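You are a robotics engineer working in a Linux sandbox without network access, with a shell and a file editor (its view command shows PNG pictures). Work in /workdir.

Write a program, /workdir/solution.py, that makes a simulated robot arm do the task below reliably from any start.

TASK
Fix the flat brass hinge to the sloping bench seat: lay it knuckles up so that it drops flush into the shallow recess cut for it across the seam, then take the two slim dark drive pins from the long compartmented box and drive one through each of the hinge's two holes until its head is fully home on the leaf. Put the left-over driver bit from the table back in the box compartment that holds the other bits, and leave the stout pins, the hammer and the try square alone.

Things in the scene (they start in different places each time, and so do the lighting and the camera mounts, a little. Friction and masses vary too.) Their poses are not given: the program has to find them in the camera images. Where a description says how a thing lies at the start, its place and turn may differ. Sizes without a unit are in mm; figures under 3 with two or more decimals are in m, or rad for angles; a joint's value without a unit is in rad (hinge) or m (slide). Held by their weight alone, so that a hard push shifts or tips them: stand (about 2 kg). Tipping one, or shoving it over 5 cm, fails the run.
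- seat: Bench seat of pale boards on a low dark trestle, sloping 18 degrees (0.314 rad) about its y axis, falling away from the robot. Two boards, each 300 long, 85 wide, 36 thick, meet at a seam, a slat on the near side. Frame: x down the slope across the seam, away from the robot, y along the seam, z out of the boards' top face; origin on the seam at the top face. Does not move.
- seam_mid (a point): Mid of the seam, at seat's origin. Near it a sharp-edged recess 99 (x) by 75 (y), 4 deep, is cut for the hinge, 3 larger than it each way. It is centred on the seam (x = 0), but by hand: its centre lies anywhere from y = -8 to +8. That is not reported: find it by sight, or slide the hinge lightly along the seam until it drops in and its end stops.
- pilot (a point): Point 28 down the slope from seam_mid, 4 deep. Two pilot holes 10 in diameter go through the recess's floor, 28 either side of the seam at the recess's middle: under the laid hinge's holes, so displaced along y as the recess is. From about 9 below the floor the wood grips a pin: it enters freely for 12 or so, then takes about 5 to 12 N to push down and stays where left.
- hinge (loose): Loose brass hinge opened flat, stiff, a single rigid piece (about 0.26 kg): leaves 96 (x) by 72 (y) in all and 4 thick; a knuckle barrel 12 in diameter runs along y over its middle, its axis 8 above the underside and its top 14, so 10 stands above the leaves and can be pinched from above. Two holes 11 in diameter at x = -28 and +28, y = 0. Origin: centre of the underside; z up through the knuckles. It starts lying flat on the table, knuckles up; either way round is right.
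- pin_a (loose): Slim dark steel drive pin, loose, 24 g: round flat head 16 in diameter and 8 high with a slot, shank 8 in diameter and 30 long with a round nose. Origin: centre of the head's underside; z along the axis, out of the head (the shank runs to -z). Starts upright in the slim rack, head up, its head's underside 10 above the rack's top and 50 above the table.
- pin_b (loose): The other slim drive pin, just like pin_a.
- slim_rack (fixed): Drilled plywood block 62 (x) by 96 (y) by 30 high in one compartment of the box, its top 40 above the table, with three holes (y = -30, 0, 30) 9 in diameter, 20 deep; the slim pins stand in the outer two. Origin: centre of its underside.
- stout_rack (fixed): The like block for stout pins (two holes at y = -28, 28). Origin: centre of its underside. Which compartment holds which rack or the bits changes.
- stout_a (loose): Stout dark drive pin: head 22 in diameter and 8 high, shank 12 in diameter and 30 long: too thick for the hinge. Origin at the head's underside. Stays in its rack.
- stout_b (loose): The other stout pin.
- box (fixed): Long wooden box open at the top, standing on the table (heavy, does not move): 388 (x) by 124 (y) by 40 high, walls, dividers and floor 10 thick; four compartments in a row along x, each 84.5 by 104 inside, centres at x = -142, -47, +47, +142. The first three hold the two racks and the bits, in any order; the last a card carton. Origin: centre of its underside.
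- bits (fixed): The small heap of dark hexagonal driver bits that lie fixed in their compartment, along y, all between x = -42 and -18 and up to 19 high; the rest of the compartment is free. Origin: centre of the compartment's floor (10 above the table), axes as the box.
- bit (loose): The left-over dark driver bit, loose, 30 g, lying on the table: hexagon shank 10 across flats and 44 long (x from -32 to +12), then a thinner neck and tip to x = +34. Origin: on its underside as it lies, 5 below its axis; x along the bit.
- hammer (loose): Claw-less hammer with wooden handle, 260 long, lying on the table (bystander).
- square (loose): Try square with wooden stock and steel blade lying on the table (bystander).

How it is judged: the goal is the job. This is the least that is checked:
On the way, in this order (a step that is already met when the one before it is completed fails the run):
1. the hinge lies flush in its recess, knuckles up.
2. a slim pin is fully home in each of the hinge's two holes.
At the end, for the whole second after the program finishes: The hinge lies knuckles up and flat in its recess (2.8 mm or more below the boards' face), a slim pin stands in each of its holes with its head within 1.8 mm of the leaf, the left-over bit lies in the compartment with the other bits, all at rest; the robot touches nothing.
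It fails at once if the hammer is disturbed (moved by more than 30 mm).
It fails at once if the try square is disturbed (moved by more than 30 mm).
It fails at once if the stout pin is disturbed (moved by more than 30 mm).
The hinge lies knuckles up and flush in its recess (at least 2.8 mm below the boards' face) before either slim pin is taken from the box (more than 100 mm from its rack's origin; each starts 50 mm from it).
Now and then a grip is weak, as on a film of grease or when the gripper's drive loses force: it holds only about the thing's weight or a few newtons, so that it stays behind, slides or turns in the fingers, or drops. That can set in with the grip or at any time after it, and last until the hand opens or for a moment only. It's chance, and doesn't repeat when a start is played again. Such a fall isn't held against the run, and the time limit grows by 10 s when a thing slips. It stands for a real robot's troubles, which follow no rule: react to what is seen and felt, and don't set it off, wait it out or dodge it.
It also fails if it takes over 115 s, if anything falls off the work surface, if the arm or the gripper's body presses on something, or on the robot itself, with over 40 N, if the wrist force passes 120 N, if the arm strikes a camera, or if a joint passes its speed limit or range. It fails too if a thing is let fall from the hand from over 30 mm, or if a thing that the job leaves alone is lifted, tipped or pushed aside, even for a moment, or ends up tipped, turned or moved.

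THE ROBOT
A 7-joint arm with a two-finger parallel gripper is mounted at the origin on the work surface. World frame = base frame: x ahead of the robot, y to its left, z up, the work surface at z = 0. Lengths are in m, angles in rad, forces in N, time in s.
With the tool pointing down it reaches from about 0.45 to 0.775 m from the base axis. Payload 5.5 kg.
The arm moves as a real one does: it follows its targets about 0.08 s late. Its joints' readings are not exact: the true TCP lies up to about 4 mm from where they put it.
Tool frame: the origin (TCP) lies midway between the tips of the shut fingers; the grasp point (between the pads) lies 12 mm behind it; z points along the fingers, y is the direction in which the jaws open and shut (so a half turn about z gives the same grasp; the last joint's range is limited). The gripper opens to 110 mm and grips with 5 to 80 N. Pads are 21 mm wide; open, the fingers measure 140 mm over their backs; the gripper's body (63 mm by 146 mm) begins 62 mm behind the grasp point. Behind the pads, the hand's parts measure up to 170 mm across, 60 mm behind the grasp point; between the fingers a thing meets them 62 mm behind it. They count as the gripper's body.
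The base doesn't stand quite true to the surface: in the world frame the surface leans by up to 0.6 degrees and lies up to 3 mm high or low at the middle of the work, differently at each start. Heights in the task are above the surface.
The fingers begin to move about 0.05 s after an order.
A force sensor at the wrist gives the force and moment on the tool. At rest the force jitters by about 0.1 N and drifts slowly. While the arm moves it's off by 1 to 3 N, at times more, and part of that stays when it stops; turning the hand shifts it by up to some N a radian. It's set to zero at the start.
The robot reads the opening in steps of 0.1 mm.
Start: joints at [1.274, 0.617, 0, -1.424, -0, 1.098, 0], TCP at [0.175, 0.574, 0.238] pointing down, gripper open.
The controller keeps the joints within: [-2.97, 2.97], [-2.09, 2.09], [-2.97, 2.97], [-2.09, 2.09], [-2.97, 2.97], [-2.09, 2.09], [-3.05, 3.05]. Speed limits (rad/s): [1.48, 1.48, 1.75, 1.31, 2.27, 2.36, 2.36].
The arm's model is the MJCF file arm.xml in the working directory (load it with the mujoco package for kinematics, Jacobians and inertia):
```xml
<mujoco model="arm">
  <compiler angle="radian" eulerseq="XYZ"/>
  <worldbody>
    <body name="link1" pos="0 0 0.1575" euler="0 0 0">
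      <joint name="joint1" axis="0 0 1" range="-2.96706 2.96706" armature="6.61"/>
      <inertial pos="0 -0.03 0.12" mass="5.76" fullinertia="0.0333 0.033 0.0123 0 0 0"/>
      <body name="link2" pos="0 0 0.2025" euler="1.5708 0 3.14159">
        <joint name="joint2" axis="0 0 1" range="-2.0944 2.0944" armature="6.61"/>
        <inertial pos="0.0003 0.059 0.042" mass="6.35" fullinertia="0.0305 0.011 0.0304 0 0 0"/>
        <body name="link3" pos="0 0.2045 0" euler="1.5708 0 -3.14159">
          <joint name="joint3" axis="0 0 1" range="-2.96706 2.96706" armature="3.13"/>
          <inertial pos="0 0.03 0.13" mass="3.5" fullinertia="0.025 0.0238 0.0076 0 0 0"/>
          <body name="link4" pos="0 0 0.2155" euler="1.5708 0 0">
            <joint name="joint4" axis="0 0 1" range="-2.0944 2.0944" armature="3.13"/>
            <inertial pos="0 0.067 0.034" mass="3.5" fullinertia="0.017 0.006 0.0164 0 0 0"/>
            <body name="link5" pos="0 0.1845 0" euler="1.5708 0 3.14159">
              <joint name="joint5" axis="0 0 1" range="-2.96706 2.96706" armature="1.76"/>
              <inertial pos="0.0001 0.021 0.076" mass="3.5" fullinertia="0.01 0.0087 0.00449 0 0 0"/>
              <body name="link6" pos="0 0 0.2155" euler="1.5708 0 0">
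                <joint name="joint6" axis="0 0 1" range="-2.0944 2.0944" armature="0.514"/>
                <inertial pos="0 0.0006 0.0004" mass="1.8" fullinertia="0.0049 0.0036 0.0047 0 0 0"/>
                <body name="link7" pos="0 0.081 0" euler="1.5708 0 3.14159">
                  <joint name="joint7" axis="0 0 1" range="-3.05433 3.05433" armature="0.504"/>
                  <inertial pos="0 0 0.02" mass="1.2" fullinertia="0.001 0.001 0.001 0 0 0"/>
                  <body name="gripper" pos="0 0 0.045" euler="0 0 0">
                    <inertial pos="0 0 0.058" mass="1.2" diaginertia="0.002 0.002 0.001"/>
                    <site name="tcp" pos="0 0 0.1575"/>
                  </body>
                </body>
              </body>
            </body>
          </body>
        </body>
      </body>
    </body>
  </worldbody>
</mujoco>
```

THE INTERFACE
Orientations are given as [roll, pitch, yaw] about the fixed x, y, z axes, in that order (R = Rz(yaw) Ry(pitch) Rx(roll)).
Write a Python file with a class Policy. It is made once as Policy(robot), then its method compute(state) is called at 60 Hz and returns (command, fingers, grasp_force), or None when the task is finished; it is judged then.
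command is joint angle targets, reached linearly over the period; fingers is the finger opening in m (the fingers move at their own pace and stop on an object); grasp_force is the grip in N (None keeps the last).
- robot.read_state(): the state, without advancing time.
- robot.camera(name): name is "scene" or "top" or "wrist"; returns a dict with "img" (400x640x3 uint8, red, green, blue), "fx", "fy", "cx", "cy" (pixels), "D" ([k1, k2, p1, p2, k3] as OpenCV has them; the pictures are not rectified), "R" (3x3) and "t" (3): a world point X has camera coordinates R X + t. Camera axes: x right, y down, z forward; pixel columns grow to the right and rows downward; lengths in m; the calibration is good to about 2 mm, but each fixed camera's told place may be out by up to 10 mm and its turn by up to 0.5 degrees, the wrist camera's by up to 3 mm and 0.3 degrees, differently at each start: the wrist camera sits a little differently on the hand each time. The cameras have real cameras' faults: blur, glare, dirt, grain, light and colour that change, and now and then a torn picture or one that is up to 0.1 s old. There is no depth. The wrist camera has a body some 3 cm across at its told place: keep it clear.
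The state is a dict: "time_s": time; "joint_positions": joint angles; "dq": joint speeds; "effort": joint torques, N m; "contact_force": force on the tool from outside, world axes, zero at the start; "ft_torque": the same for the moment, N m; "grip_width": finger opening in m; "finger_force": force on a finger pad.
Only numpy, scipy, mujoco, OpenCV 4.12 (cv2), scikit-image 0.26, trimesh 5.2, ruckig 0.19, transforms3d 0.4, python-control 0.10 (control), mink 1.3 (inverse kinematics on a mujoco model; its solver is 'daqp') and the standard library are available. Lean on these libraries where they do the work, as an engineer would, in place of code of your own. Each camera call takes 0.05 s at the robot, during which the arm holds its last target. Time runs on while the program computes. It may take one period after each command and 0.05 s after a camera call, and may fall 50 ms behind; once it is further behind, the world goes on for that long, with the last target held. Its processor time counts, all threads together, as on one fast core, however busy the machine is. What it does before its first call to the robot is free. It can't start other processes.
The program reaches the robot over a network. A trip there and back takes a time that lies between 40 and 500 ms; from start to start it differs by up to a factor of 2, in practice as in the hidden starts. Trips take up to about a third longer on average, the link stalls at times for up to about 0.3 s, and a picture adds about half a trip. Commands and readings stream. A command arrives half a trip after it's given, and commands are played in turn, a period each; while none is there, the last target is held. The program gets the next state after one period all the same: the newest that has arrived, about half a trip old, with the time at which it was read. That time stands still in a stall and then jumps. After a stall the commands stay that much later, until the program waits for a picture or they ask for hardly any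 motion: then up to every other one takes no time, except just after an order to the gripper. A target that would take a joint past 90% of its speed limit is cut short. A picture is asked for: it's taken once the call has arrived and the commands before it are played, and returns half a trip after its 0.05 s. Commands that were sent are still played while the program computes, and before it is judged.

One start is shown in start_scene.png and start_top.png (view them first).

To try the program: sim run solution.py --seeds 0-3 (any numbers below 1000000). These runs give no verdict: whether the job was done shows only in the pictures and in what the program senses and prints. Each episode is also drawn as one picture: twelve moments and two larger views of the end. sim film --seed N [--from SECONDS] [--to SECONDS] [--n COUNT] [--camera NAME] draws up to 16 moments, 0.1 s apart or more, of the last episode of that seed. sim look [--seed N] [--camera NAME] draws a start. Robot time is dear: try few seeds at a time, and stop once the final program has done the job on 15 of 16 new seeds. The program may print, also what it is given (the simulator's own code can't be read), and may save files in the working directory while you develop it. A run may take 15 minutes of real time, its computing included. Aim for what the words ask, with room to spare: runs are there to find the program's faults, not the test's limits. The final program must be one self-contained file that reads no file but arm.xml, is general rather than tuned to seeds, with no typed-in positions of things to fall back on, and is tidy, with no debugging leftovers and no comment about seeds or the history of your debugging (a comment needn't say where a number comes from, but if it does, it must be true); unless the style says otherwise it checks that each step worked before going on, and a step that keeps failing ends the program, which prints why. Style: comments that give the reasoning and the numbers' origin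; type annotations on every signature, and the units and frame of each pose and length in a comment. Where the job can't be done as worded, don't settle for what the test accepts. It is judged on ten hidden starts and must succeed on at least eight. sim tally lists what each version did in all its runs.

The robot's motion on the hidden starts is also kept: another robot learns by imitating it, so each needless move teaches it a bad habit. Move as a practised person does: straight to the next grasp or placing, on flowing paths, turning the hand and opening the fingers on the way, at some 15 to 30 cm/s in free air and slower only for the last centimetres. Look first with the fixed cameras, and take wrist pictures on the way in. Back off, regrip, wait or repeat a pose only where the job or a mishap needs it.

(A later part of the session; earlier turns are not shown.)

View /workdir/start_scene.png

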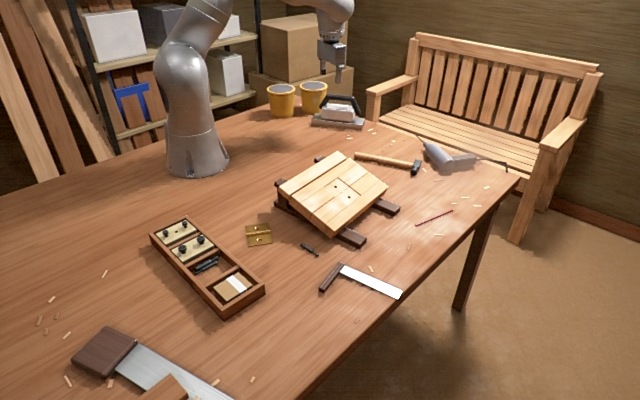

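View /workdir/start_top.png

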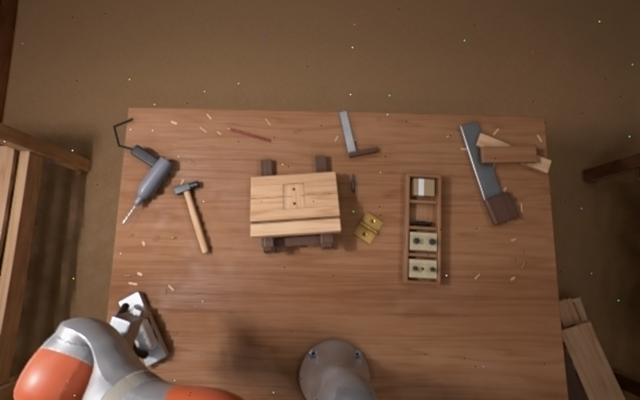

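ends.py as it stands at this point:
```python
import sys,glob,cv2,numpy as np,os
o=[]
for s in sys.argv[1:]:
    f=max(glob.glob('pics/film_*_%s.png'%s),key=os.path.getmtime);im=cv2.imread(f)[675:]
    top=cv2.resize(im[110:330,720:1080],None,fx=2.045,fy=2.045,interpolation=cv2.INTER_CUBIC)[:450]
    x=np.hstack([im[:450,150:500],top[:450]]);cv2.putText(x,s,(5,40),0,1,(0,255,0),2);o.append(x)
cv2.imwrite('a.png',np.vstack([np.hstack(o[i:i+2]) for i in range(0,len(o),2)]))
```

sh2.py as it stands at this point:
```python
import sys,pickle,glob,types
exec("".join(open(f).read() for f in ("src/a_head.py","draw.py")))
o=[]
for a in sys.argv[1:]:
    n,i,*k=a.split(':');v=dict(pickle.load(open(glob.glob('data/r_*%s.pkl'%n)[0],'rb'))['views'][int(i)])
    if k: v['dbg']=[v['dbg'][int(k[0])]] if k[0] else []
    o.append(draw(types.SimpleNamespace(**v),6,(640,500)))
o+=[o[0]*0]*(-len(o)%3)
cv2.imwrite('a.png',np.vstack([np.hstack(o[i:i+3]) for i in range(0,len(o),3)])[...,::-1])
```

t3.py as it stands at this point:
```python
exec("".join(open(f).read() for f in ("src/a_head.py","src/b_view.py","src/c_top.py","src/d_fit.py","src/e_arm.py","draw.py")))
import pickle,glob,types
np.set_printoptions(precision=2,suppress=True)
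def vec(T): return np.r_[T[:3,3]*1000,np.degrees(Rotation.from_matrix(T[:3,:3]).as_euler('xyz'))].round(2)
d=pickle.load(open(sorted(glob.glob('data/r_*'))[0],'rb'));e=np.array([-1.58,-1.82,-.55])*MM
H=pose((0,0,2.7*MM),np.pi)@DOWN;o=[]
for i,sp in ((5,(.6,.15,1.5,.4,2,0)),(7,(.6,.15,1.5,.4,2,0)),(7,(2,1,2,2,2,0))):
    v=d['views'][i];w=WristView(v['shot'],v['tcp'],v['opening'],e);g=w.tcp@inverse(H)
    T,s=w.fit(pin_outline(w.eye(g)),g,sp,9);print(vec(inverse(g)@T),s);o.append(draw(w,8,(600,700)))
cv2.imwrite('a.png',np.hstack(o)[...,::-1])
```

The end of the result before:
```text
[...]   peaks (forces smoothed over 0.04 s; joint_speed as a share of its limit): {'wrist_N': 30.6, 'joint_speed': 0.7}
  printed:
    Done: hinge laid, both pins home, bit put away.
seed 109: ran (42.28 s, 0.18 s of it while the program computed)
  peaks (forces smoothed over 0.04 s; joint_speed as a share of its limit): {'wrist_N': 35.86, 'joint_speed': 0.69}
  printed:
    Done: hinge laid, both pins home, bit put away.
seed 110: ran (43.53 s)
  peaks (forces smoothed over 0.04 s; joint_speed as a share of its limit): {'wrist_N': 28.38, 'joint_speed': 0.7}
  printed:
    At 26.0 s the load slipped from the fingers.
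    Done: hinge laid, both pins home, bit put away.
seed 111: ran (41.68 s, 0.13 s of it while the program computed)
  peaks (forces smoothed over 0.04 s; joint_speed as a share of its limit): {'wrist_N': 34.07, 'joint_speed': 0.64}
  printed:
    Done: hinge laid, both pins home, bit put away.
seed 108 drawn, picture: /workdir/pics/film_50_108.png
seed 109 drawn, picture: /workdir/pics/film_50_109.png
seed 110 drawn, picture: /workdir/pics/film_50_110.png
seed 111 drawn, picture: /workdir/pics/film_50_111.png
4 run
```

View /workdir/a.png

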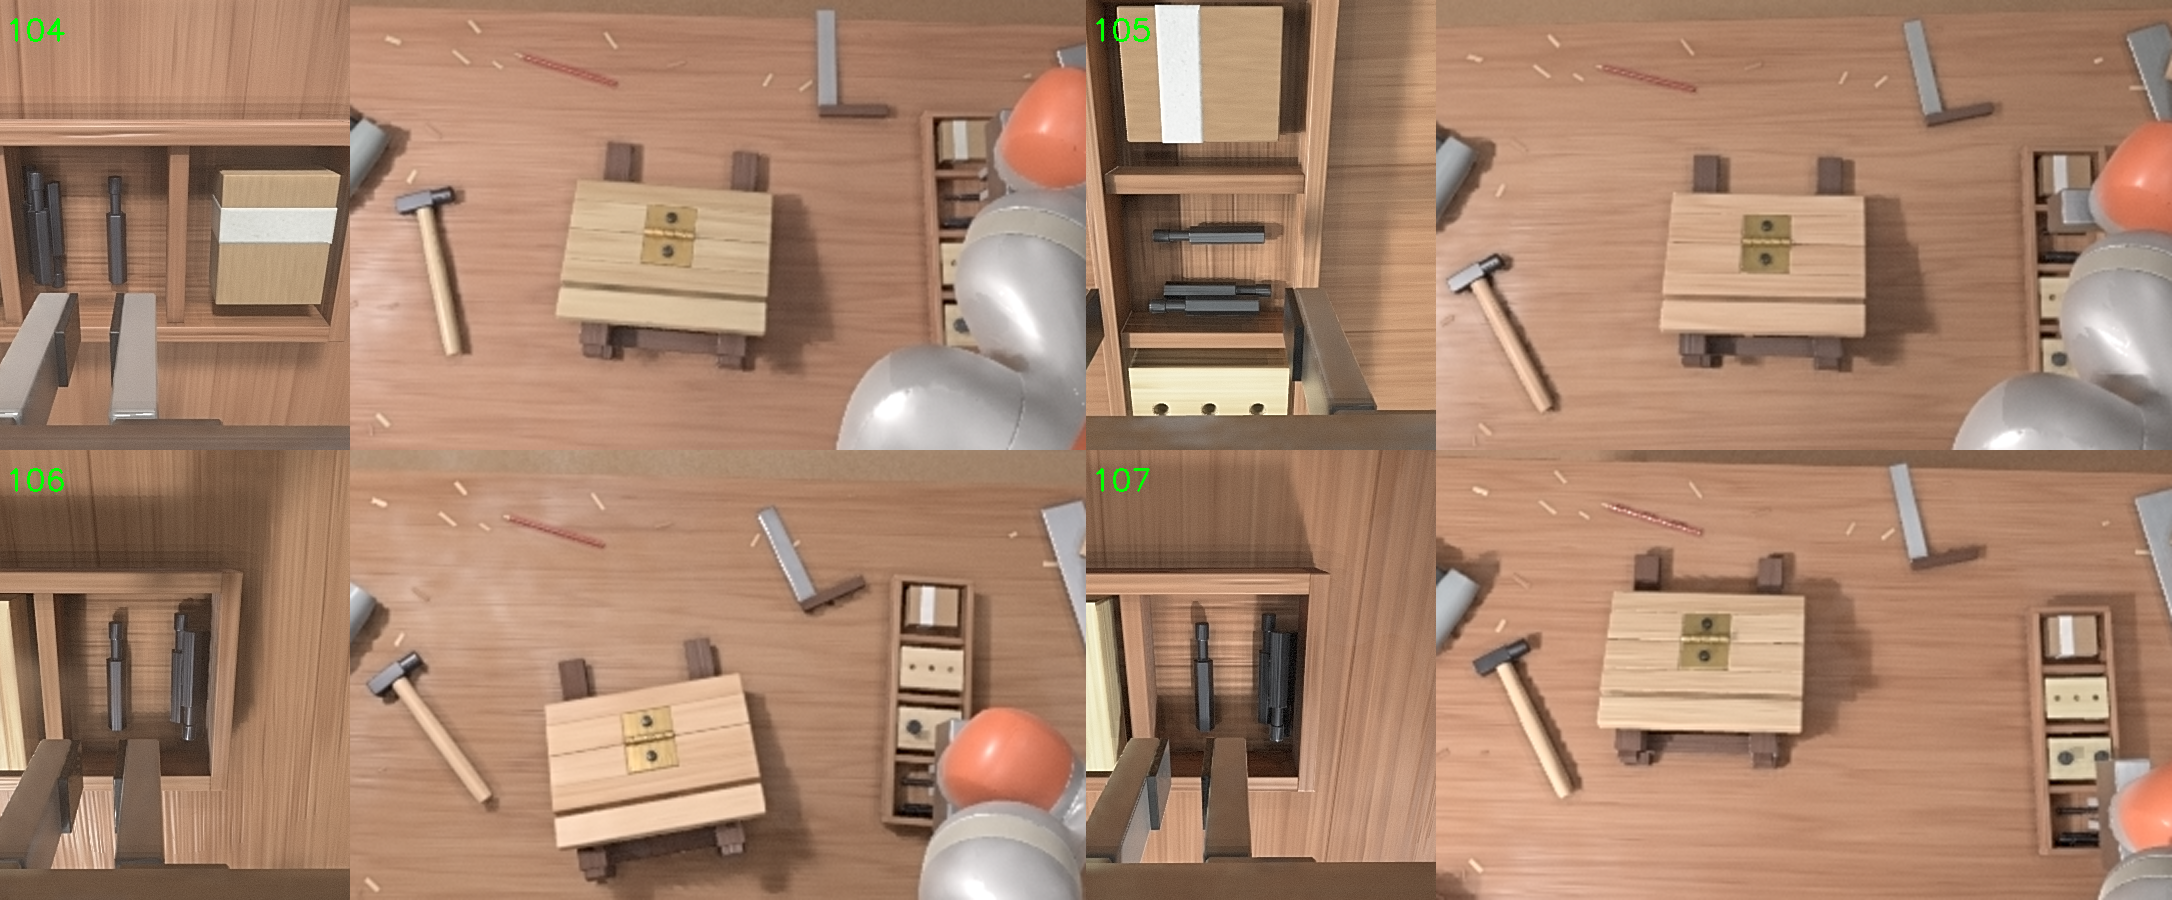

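```bash
cd /workdir && sim run solution.py --seeds 112-115; python ends.py 108 109 110 111 112 113 114 115; sim tally | tail -4; md5sum solution.py
```

View /workdir/a.png

View /workdir/pics/part_3_107.png

```text
seed 112: ran (42.96 s, 0.05 s of it while the program computed)
  peaks (forces smoothed over 0.04 s; joint_speed as a share of its limit): {'wrist_N': 28.0, 'joint_speed': 0.7}
  printed:
    Done: hinge laid, both pins home, bit put away.
seed 113: ran (41.53 s, 0.38 s of it while the program computed)
  peaks (forces smoothed over 0.04 s; joint_speed as a share of its limit): {'wrist_N': 53.79, 'joint_speed': 0.68}
  printed:
    Done: hinge laid, both pins home, bit put away.
seed 114: ran (41.79 s, 0.18 s of it while the program computed)
  peaks (forces smoothed over 0.04 s; joint_speed as a share of its limit): {'wrist_N': 43.14, 'joint_speed': 0.68}
  printed:
    Done: hinge laid, both pins home, bit put away.
seed 115: ran (44.53 s, 0.16 s of it while the program computed)
  peaks (forces smoothed over 0.04 s; joint_speed as a share of its limit): {'wrist_N': 33.47, 'joint_speed': 0.7}
  printed:
    Pressing the pin home.
    Done: hinge laid, both pins home, bit put away.
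seed 112 drawn, picture: /workdir/pics/film_54_112.png
seed 113 drawn, picture: /workdir/pics/film_54_113.png
seed 114 drawn, picture: /workdir/pics/film_54_114.png
seed 115 drawn, picture: /workdir/pics/film_54_115.png
4 run
version 7, dev.py: 4 runs, on seeds 24-27; peak wrist force 40 N, highest fall 94 mm, largest shift of a thing to be left alone 0 mm
version 8, dev.py: 4 runs, on seeds 28-31; peak wrist force 147 N, highest fall 111 mm, largest shift of a thing to be left alone 285 mm
version 9, dev.py: 4 runs, on seeds 40-43; peak wrist force 37 N, highest fall 1 mm, largest shift of a thing to be left alone 0 mm
version 10, solution.py as it stands: 16 runs, on seeds 100-115; peak wrist force 54 N, highest fall 2 mm, largest shift of a thing to be left alone 0 mm
0ac58467393e9ca9b8355f7a6503bf73  solution.py
```

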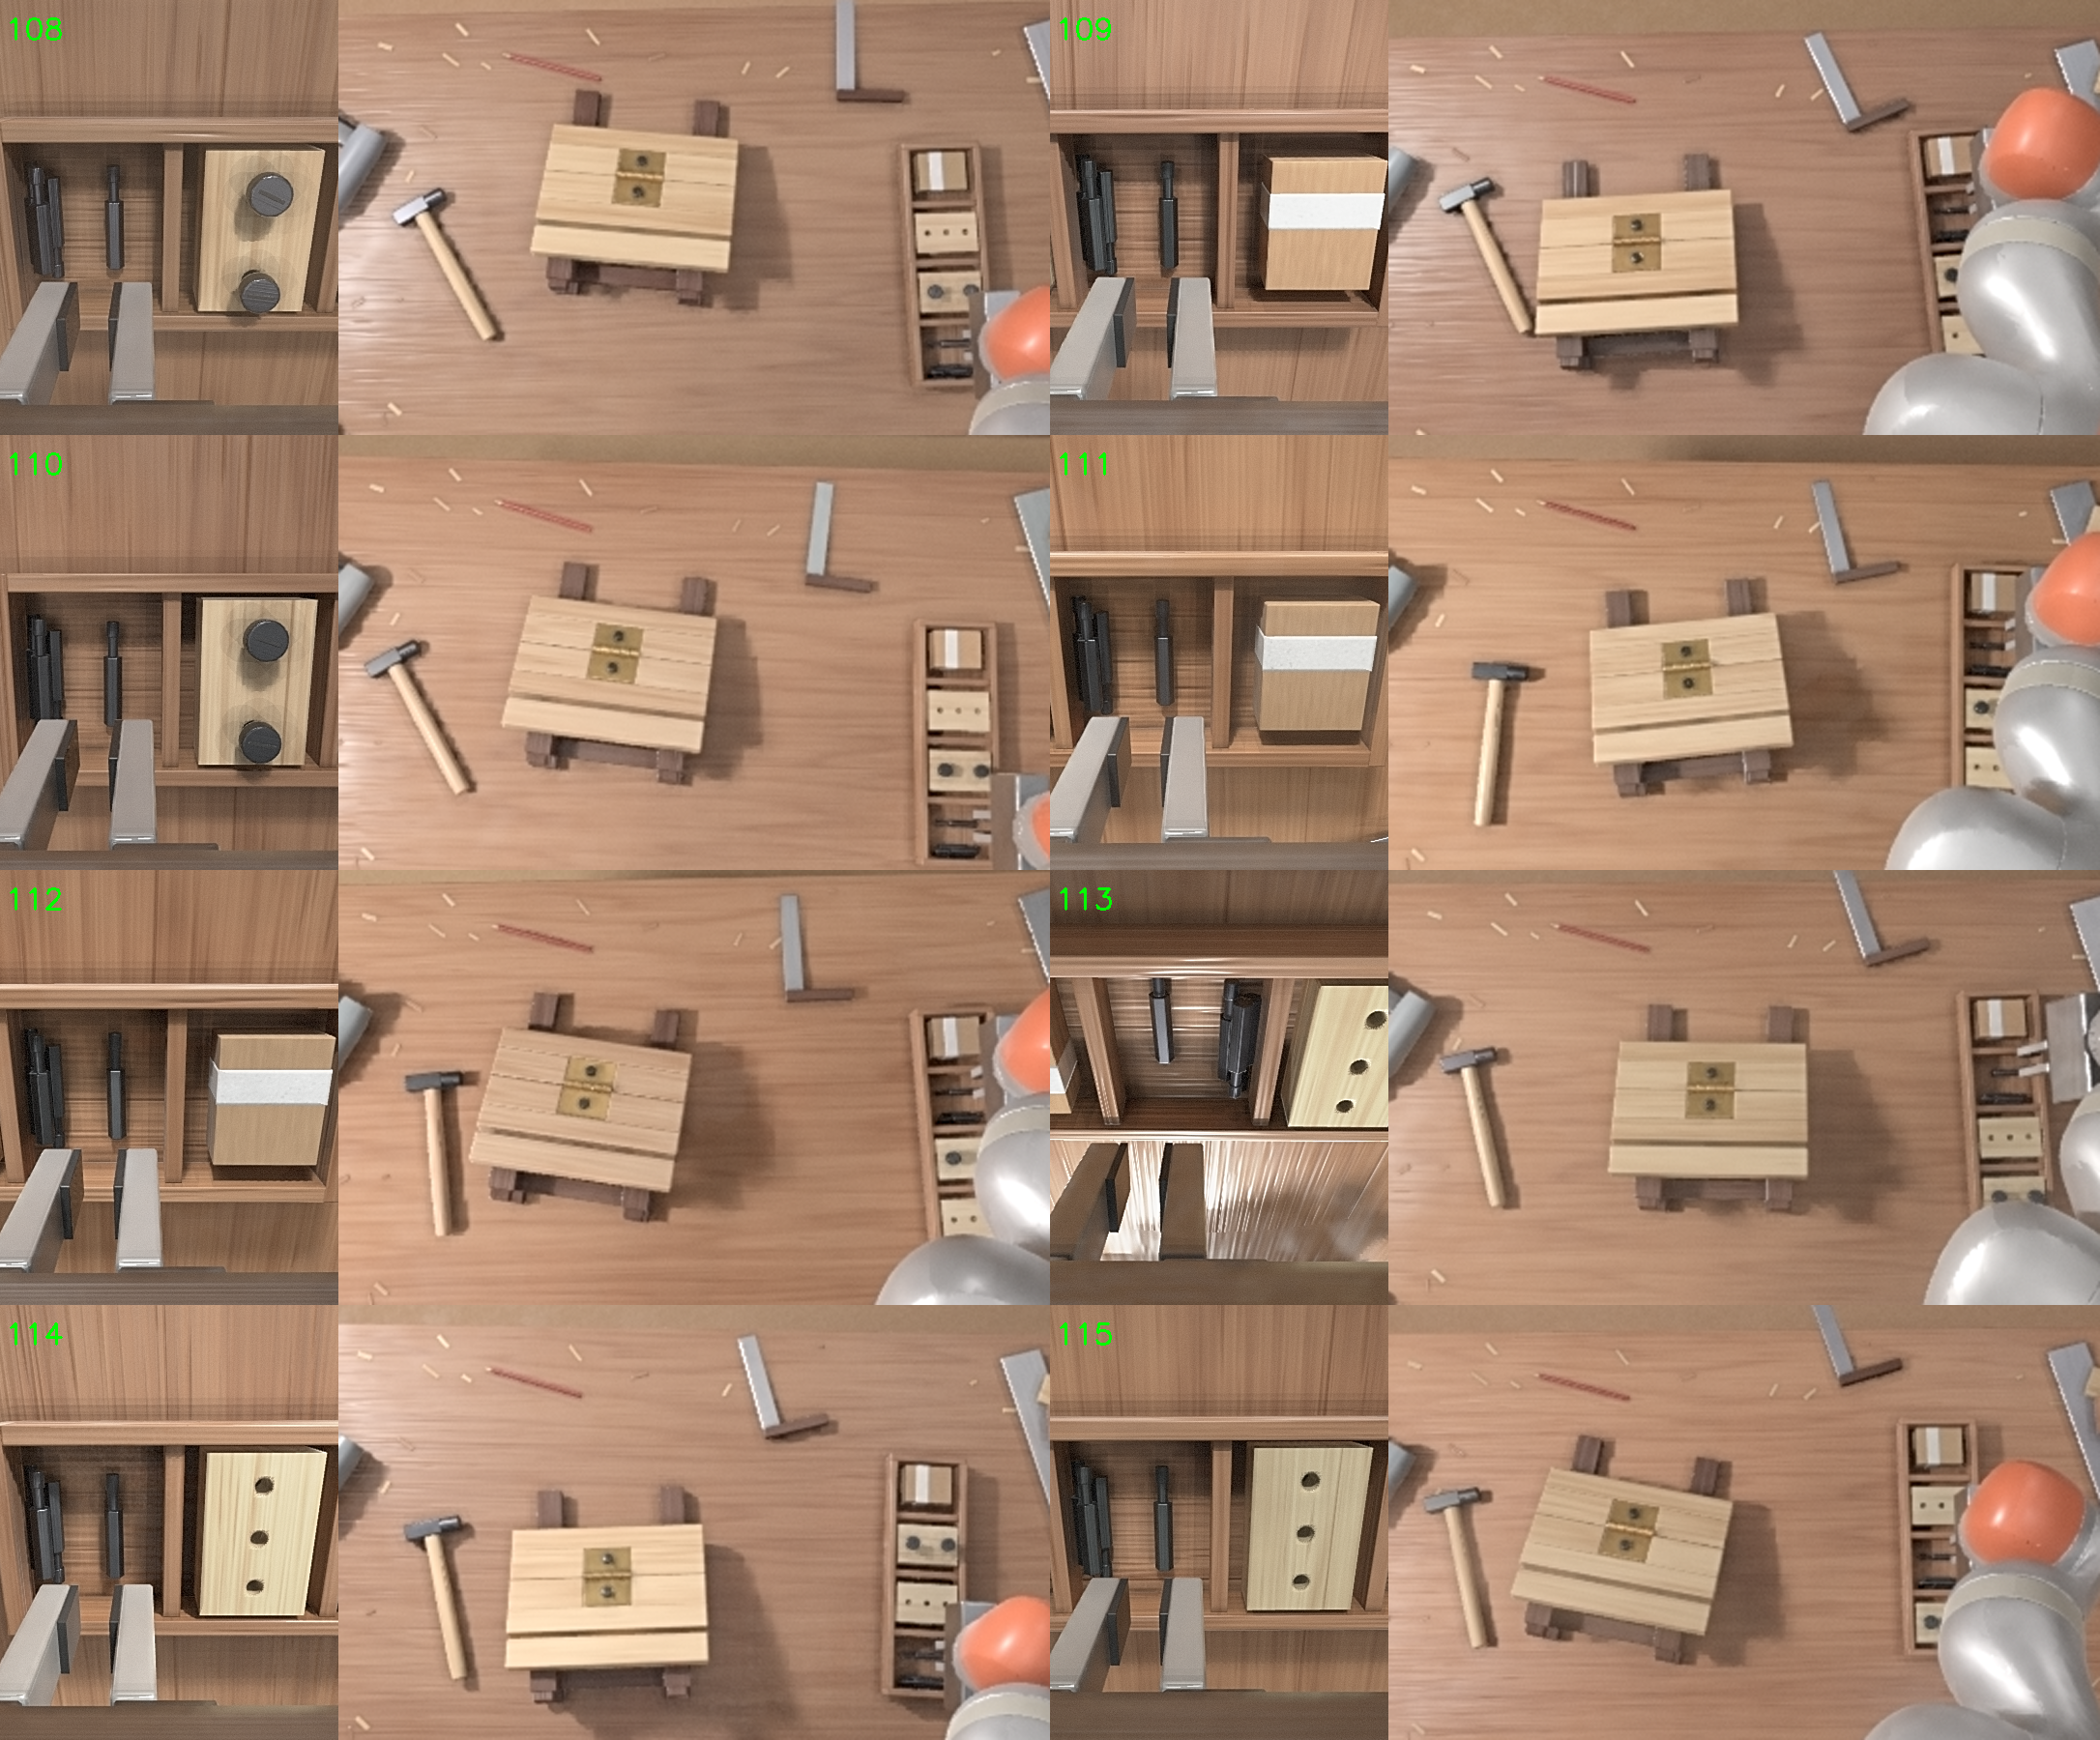

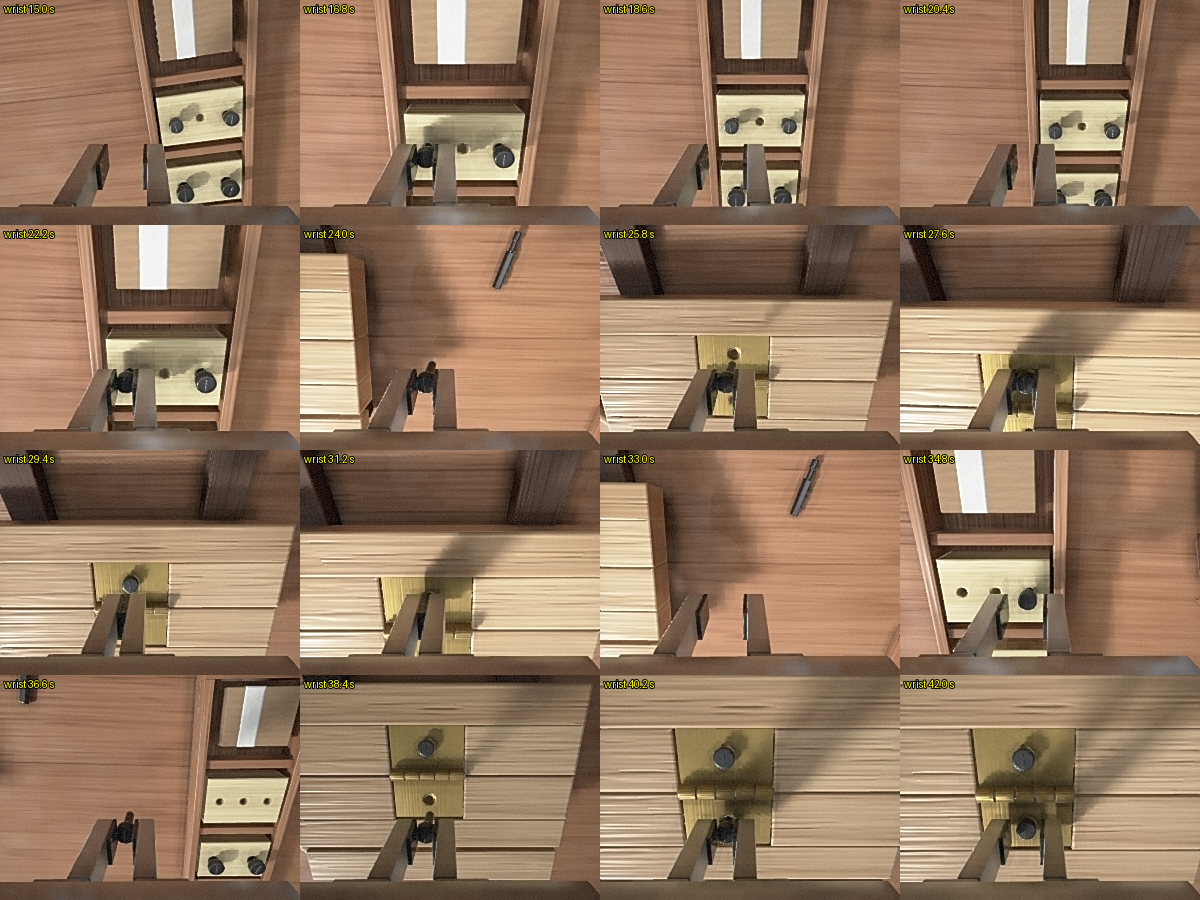

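```bash
cd /workdir && sim film --seed 113 --from 32 --to 41 --n 16 --camera scene; sim film --seed 113 --from 32 --to 41 --n 16 --camera wrist; ls -t pics | head -2
```

```text
picture: /workdir/pics/part_4_113.png
picture: /workdir/pics/part_5_113.png
part_5_113.png
part_4_113.png
```

View /workdir/pics/part_4_113.png

View /workdir/pics/part_5_113.png

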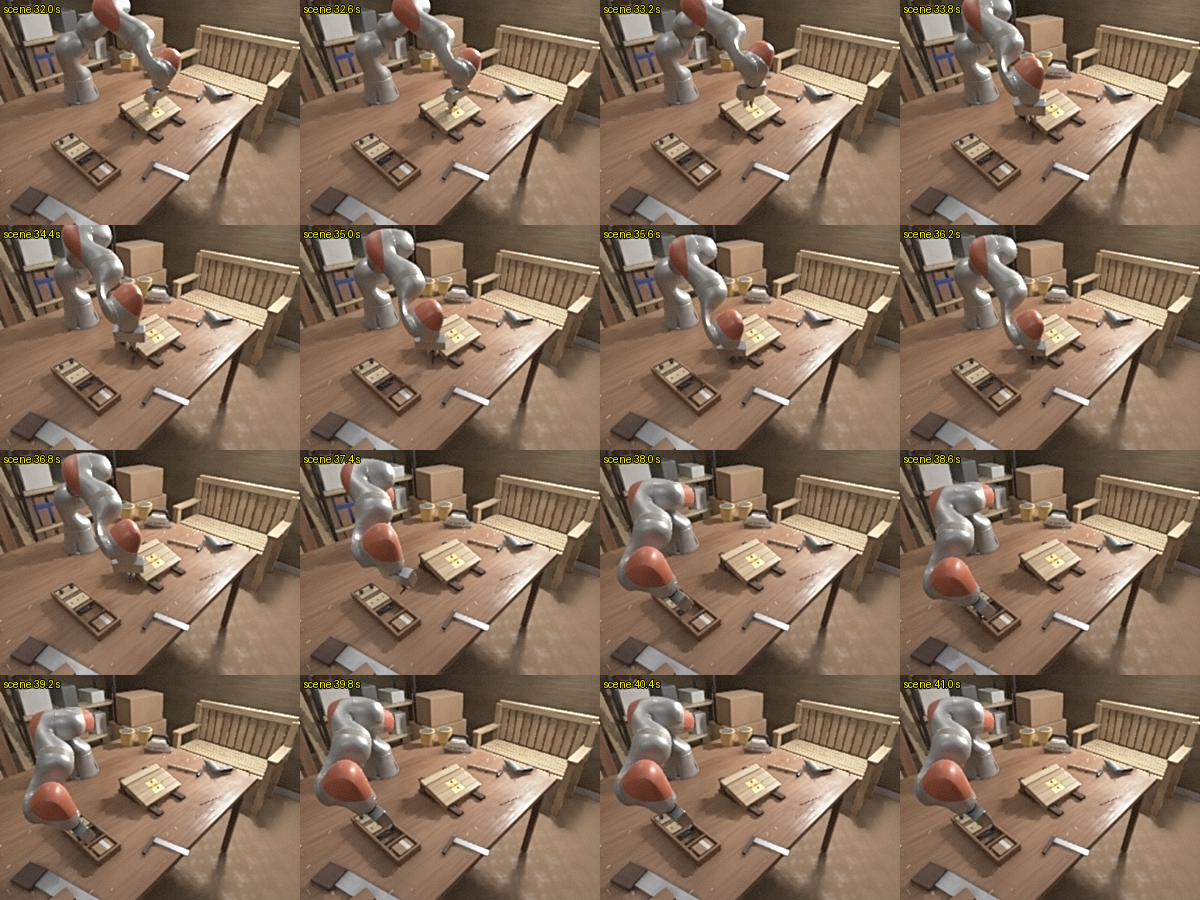

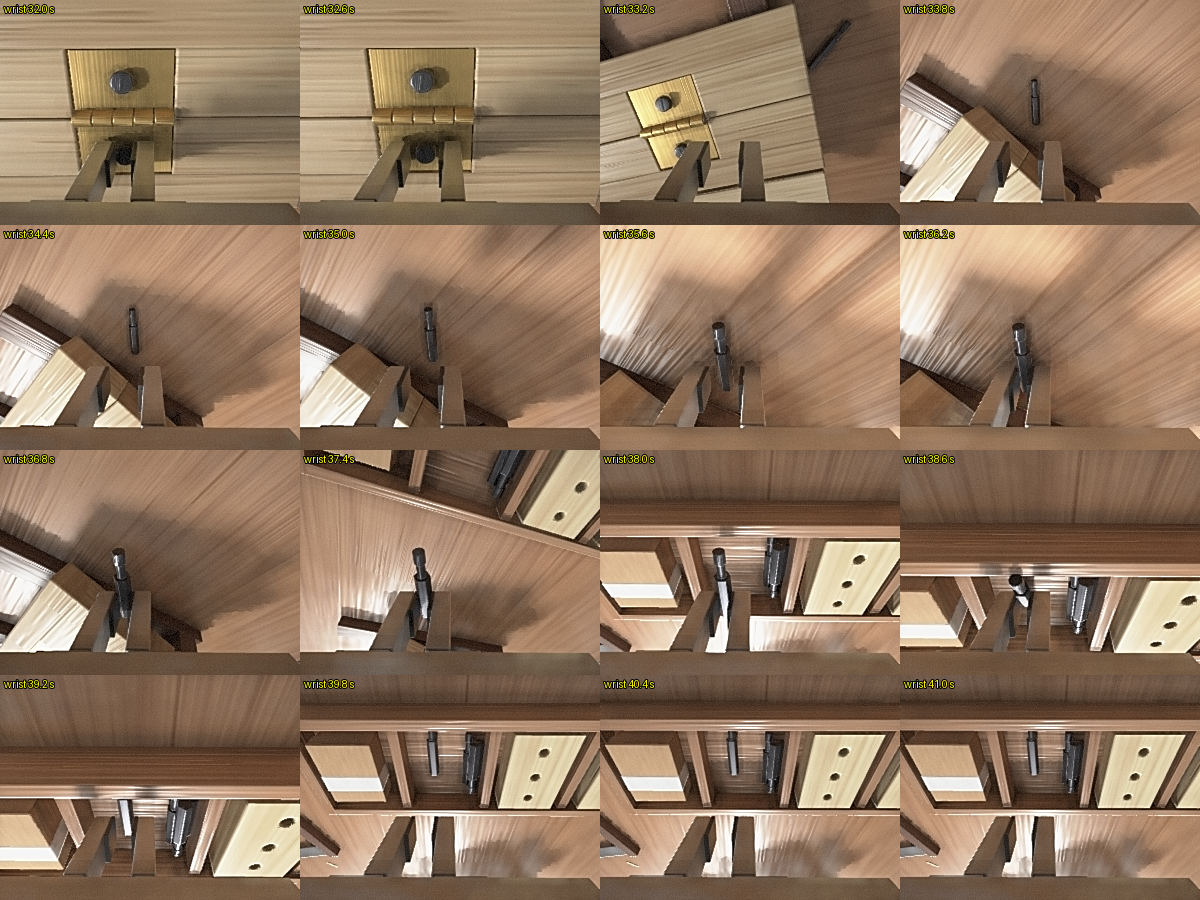

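```bash
cd /workdir && sim film --seed 113 --from 37.9 --to 39.0 --n 12 --camera wrist
```

View /workdir/pics/part_6_113.png

```text
picture: /workdir/pics/part_6_113.png
```

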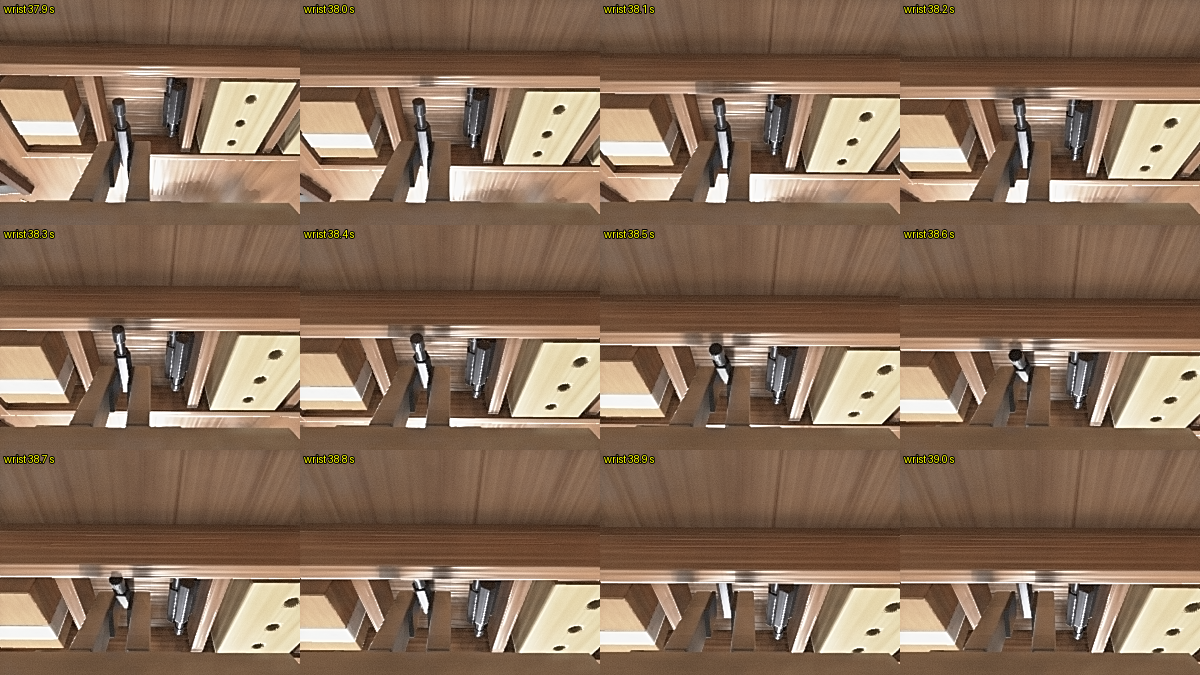

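```bash
cd /workdir && sim run dev.py --seeds 113 | grep -v -E "fit (standing_pin|recess|full_rack|laid|held_pin|hinge_at)|near"; f=$(ls -t data | head -1); python - <<E
exec("".join(open(f).read() for f in ("src/a_head.py","src/b_view.py","src/e_arm.py")))
import pickle
np.set_printoptions(precision=1,suppress=True,linewidth=160)
d=pickle.load(open('data/$f','rb'));A=Arm();L=d['log']
F=np.array([np.linalg.norm(s['contact_force']) for s,c in L]);print('peak',F.max(),L[F.argmax()][0]['time_s'])
for s,c in L[-330:-60:5]: print(round(s['time_s'],2),A.forward(np.array(s['joint_positions']))[:3,3]*1000,np.array(s['contact_force']),round(s['grip_width']*1000,1),round(s['finger_force']))
E
```

```text
seed 113: ran (41.48 s, 0.37 s of it while the program computed)
  peaks (forces smoothed over 0.04 s; joint_speed as a share of its limit): {'wrist_N': 34.85, 'joint_speed': 0.68}
  printed:
    data/r_1799220420152.pkl
    4.0 mount [ 2.1   0.36 -1.97] 0.96 recess [580.01 137.27  78.33]
    4.0 grasp 0.0 0.012 [46.81 66.52]
         fit loose [0.0, 0.93]
    6.4 sight hinge (array([ 448.74, -130.65,    0.21,    0.  ,    0.  ,    5.94]), array([-9.33, -6.11,  1.87,  0.  ,  0.  ,  0.94]))
    6.4 grasp 0.0 0.012 [48.17 65.07]
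    10.4 held hinge [-0.09  0.41 -0.15 -0.01  0.05 -0.08]
    11.8 met None
    12.5 flush [ 1.87 -0.04 -3.84  0.17  0.01  0.23] 0.2654423080893644
    15.5 rack [ 2.09  4.11 -0.91  0.    0.   -0.54] [-1.67  0.21 -0.27]
    19.6 held pin [-0.14 -0.07 -0.18  0.77  0.31 -0.  ] hinge [ 2.52 -0.07]
    22.3 push -0.0999594342807477
    29.1 held pin [-0.51 -0.04 -0.8   0.54  0.42  0.  ] hinge [ 2.35 -0.02]
    31.7 push -0.04751460237771874
    31.9 grasp 1.12 0.01 [11.97 49.35]
         fit loose [0.0, 0.75, 0.61, 0.51]
    34.1 sight bit (array([592.84, -54.84,  -0.93,   0.  ,   0.  , -49.22]), array([ 0.41,  1.75, -0.  ,  0.  ,  0.  ,  0.78]))
    34.1 grasp 1.12 0.01 [11.54 47.99]
         fit <lambda> [0.79]
    40.0 stowed [ 0.13 -0.08  0.07  0.    0.   -0.78]
    Done: hinge laid, both pins home, bit put away.
seed 113 drawn, picture: /workdir/pics/film_55_113.png
1 run
peak 32.250061813009104 22.5083
33.53 [606.5 -49.2 130.7] [ 0.4 -6.1  1. ] 24.0 0
33.62 [608.3 -66.2 122.8] [ 0.3 -7.4 -1.3] 24.0 0
34.23 [608.2 -75.8 109.7] [ 0.1 -4.1 -0.7] 24.0 0
34.35 [608.2 -75.8 109.7] [ 0.4 -4.2 -0.7] 24.0 0
34.41 [608.2 -75.8 109.7] [ 0.2 -4.3 -0.7] 24.0 0
34.51 [608.2 -75.8 109.7] [ 0.4 -4.3 -0.4] 24.0 0
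34.58 [608.1 -75.5 108.7] [ 0.4 -4.4  0.7] 24.0 0
34.67 [607.5 -74.4 103.7] [ 0.2 -4.4  2. ] 24.0 0
34.76 [605.8 -71.5  91.5] [-0.4 -4.3 -1.6] 24.0 0
34.83 [603.9 -68.6  79. ] [ 2.1 -4.6  0.2] 24.0 0
34.92 [601.  -64.5  61.6] [ 0.3 -3.8 -1.3] 24.0 0
34.93 [600.7 -64.1  60. ] [ 0.5 -3.7 -1.2] 24.0 0
35.1 [595.3 -57.6  30.8] [ 0.4 -3.3 -2.6] 24.0 0
35.18 [593.8 -56.2  24.6] [-0.5 -3.6 -2.6] 24.0 0
35.26 [593.7 -55.7  21.7] [ 0.9 -4.6  0.9] 24.0 0
35.35 [592.4 -54.2  15. ] [ 0. -4. -1.] 24.0 0
35.43 [591.3 -53.    9.7] [-0.4 -4.2 -0.9] 24.0 0
35.5 [590.7 -52.3   6.5] [-0.2 -4.  -1.7] 24.0 0
35.59 [590.2 -51.9   4.4] [ 0.3 -4.2 -1. ] 24.0 0
35.67 [590.2 -51.8   4. ] [ 0.2 -4.2 -0.9] 19.2 0
35.74 [590.2 -51.8   4. ] [ 0.3 -4.3 -0.6] 9.7 40
35.85 [590.2 -51.8   4. ] [ 0.2 -3.9 -0.7] 9.7 40
35.92 [590.2 -51.8   4. ] [ 0.1 -4.3 -0.7] 9.7 40
36.01 [590.2 -51.8   4. ] [ 0.2 -4.2 -1. ] 9.7 40
36.1 [590.4 -52.    5. ] [-0.2 -3.7 -1.9] 9.7 40
36.17 [590.8 -52.6   7.5] [-0.3 -3.6 -2.2] 9.7 40
36.27 [592.  -53.9  13.7] [-0.4 -3.7 -2.1] 9.7 40
36.35 [593.7 -55.7  22.1] [ 0.2 -2.9 -1.4] 9.7 40
36.42 [595.6 -57.9  32.1] [ 0.2 -3.6 -1.9] 9.7 40
36.52 [598.9 -61.6  48.7] [-0.4 -3.  -2.7] 9.7 40
36.58 [601.5 -64.9  61.8] [ 0.5 -2.6 -2.2] 9.7 40
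36.67 [606.4 -73.4  86.2] [ 0.5 -2.8 -0.6] 9.7 40
36.74 [609.4 -82.  101.4] [ 0.1 -1.7 -0.2] 9.7 40
36.85 [ 613.2 -102.4  120.1] [ 0.6 -2.6  0.3] 9.7 40
36.93 [ 615.  -122.6  128.2] [ 0.9 -3.4  0.2] 9.7 40
36.99 [ 615.6 -138.2  130.9] [ 0.9 -4.7 -0.5] 9.7 40
37.08 [ 616.  -163.5  131.7] [ 0.7 -4.7  1. ] 9.7 40
37.17 [ 616.  -186.8  130.6] [ 0.4 -5.3 -0.4] 9.7 40
37.27 [ 615.9 -214.7  128.6] [-2.1 -5.4 -0.1] 9.7 40
37.35 [ 615.9 -238.   126.8] [-1.3 -4.7 -0.4] 9.7 40
37.43 [ 616.  -261.3  124.8] [-1.7 -3.8  0.1] 9.7 40
37.51 [ 616.  -282.   122.3] [-0.8 -4.7 -0.4] 9.7 40
37.6 [ 615.9 -305.9  116.2] [-0.8 -7.1  0.4] 9.7 40
37.67 [ 615.6 -321.5  107. ] [-2.3 -7.2  0. ] 9.7 40
37.75 [ 615.2 -330.8   93.6] [-3.1 -8.1 -0.6] 9.7 40
37.85 [ 614.7 -333.9   74.1] [-1.9 -6.1 -2.5] 9.7 40
37.92 [ 614.6 -332.9   63.5] [-1.7 -4.6 -2.9] 9.7 40
38.01 [ 614.5 -331.5   53.7] [-1.5 -3.9 -1.7] 9.7 40
38.1 [ 614.5 -330.9   46.8] [-1.1 -4.  -0.9] 9.7 40
38.18 [ 614.6 -330.6   41. ] [-1.2 -4.  -0.8] 9.7 40
38.27 [ 614.6 -330.5   35.1] [-1.6 -4.8 -0.4] 9.7 40
38.35 [ 614.6 -330.4   29.3] [-2.2 -4.2 -0.6] 9.7 40
38.42 [ 614.6 -330.4   24.4] [-1.7 -4.8 -1.6] 9.7 40
38.51 [ 614.5 -330.4   19.9] [-1.6 -4.4 -1.8] 9.7 40
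```

```bash
cd /workdir && sim film --seed 113 --from 34.2 --to 39.2 --n 12 --camera wrist; python sh2.py 420152:7 420152:8; cat sh2.py
```

View /workdir/pics/part_7_113.png

View /workdir/a.png

```text
picture: /workdir/pics/part_7_113.png
import sys,pickle,glob,types
exec("".join(open(f).read() for f in ("src/a_head.py","draw.py")))
o=[]
for a in sys.argv[1:]:
    n,i,*k=a.split(':');v=dict(pickle.load(open(glob.glob('data/r_*%s.pkl'%n)[0],'rb'))['views'][int(i)])
    if k: v['dbg']=[v['dbg'][int(k[0])]] if k[0] else []
    o.append(draw(types.SimpleNamespace(**v),6,(640,500)))
o+=[o[0]*0]*(-len(o)%3)
cv2.imwrite('a.png',np.vstack([np.hstack(o[i:i+3]) for i in range(0,len(o),3)])[...,::-1])
```

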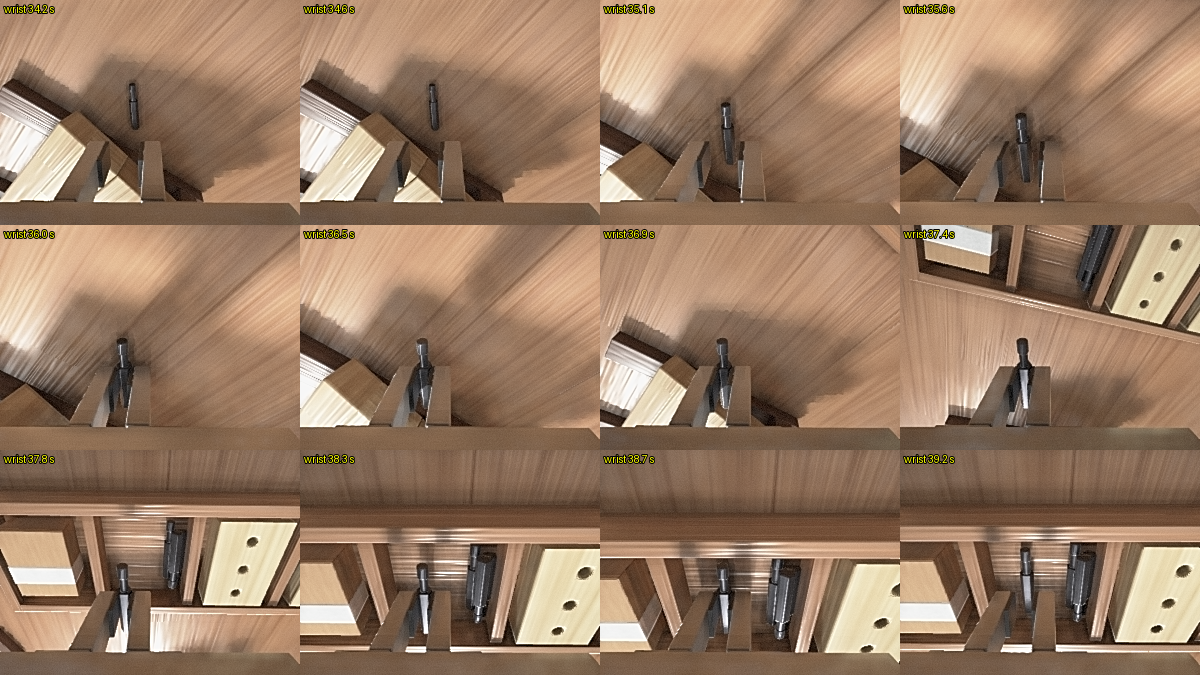

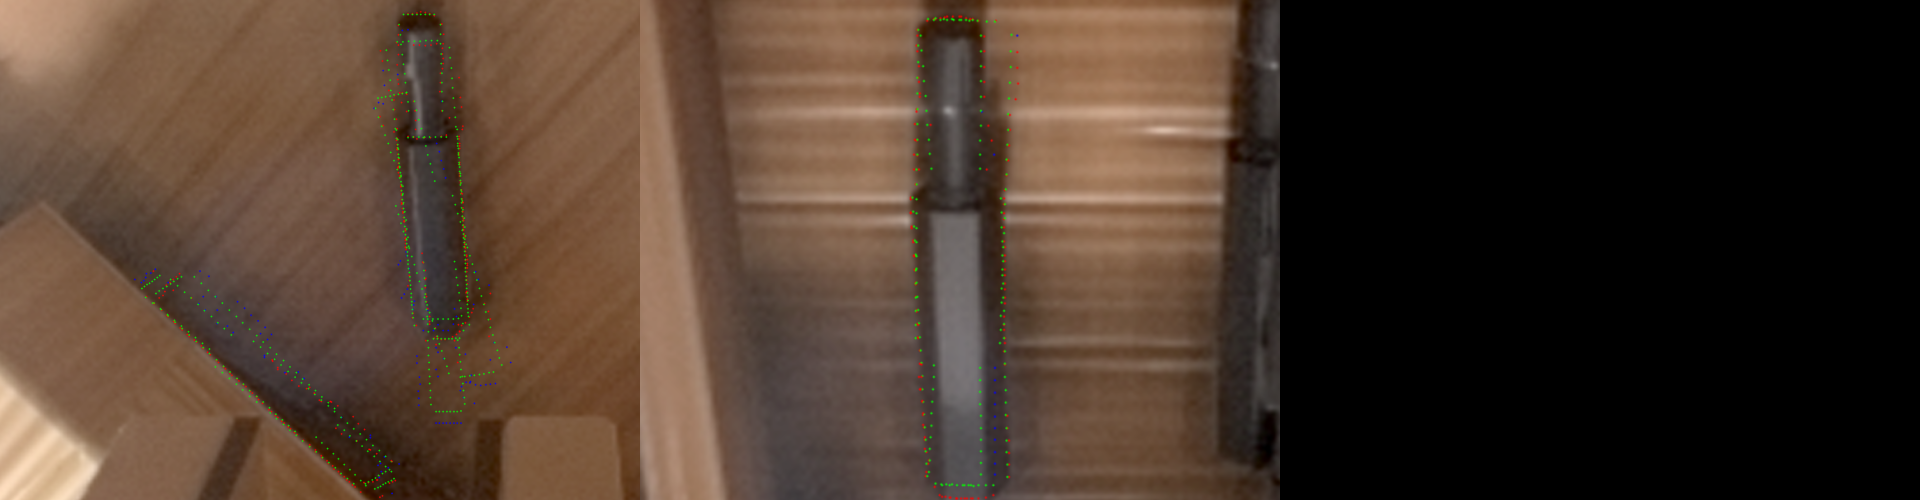

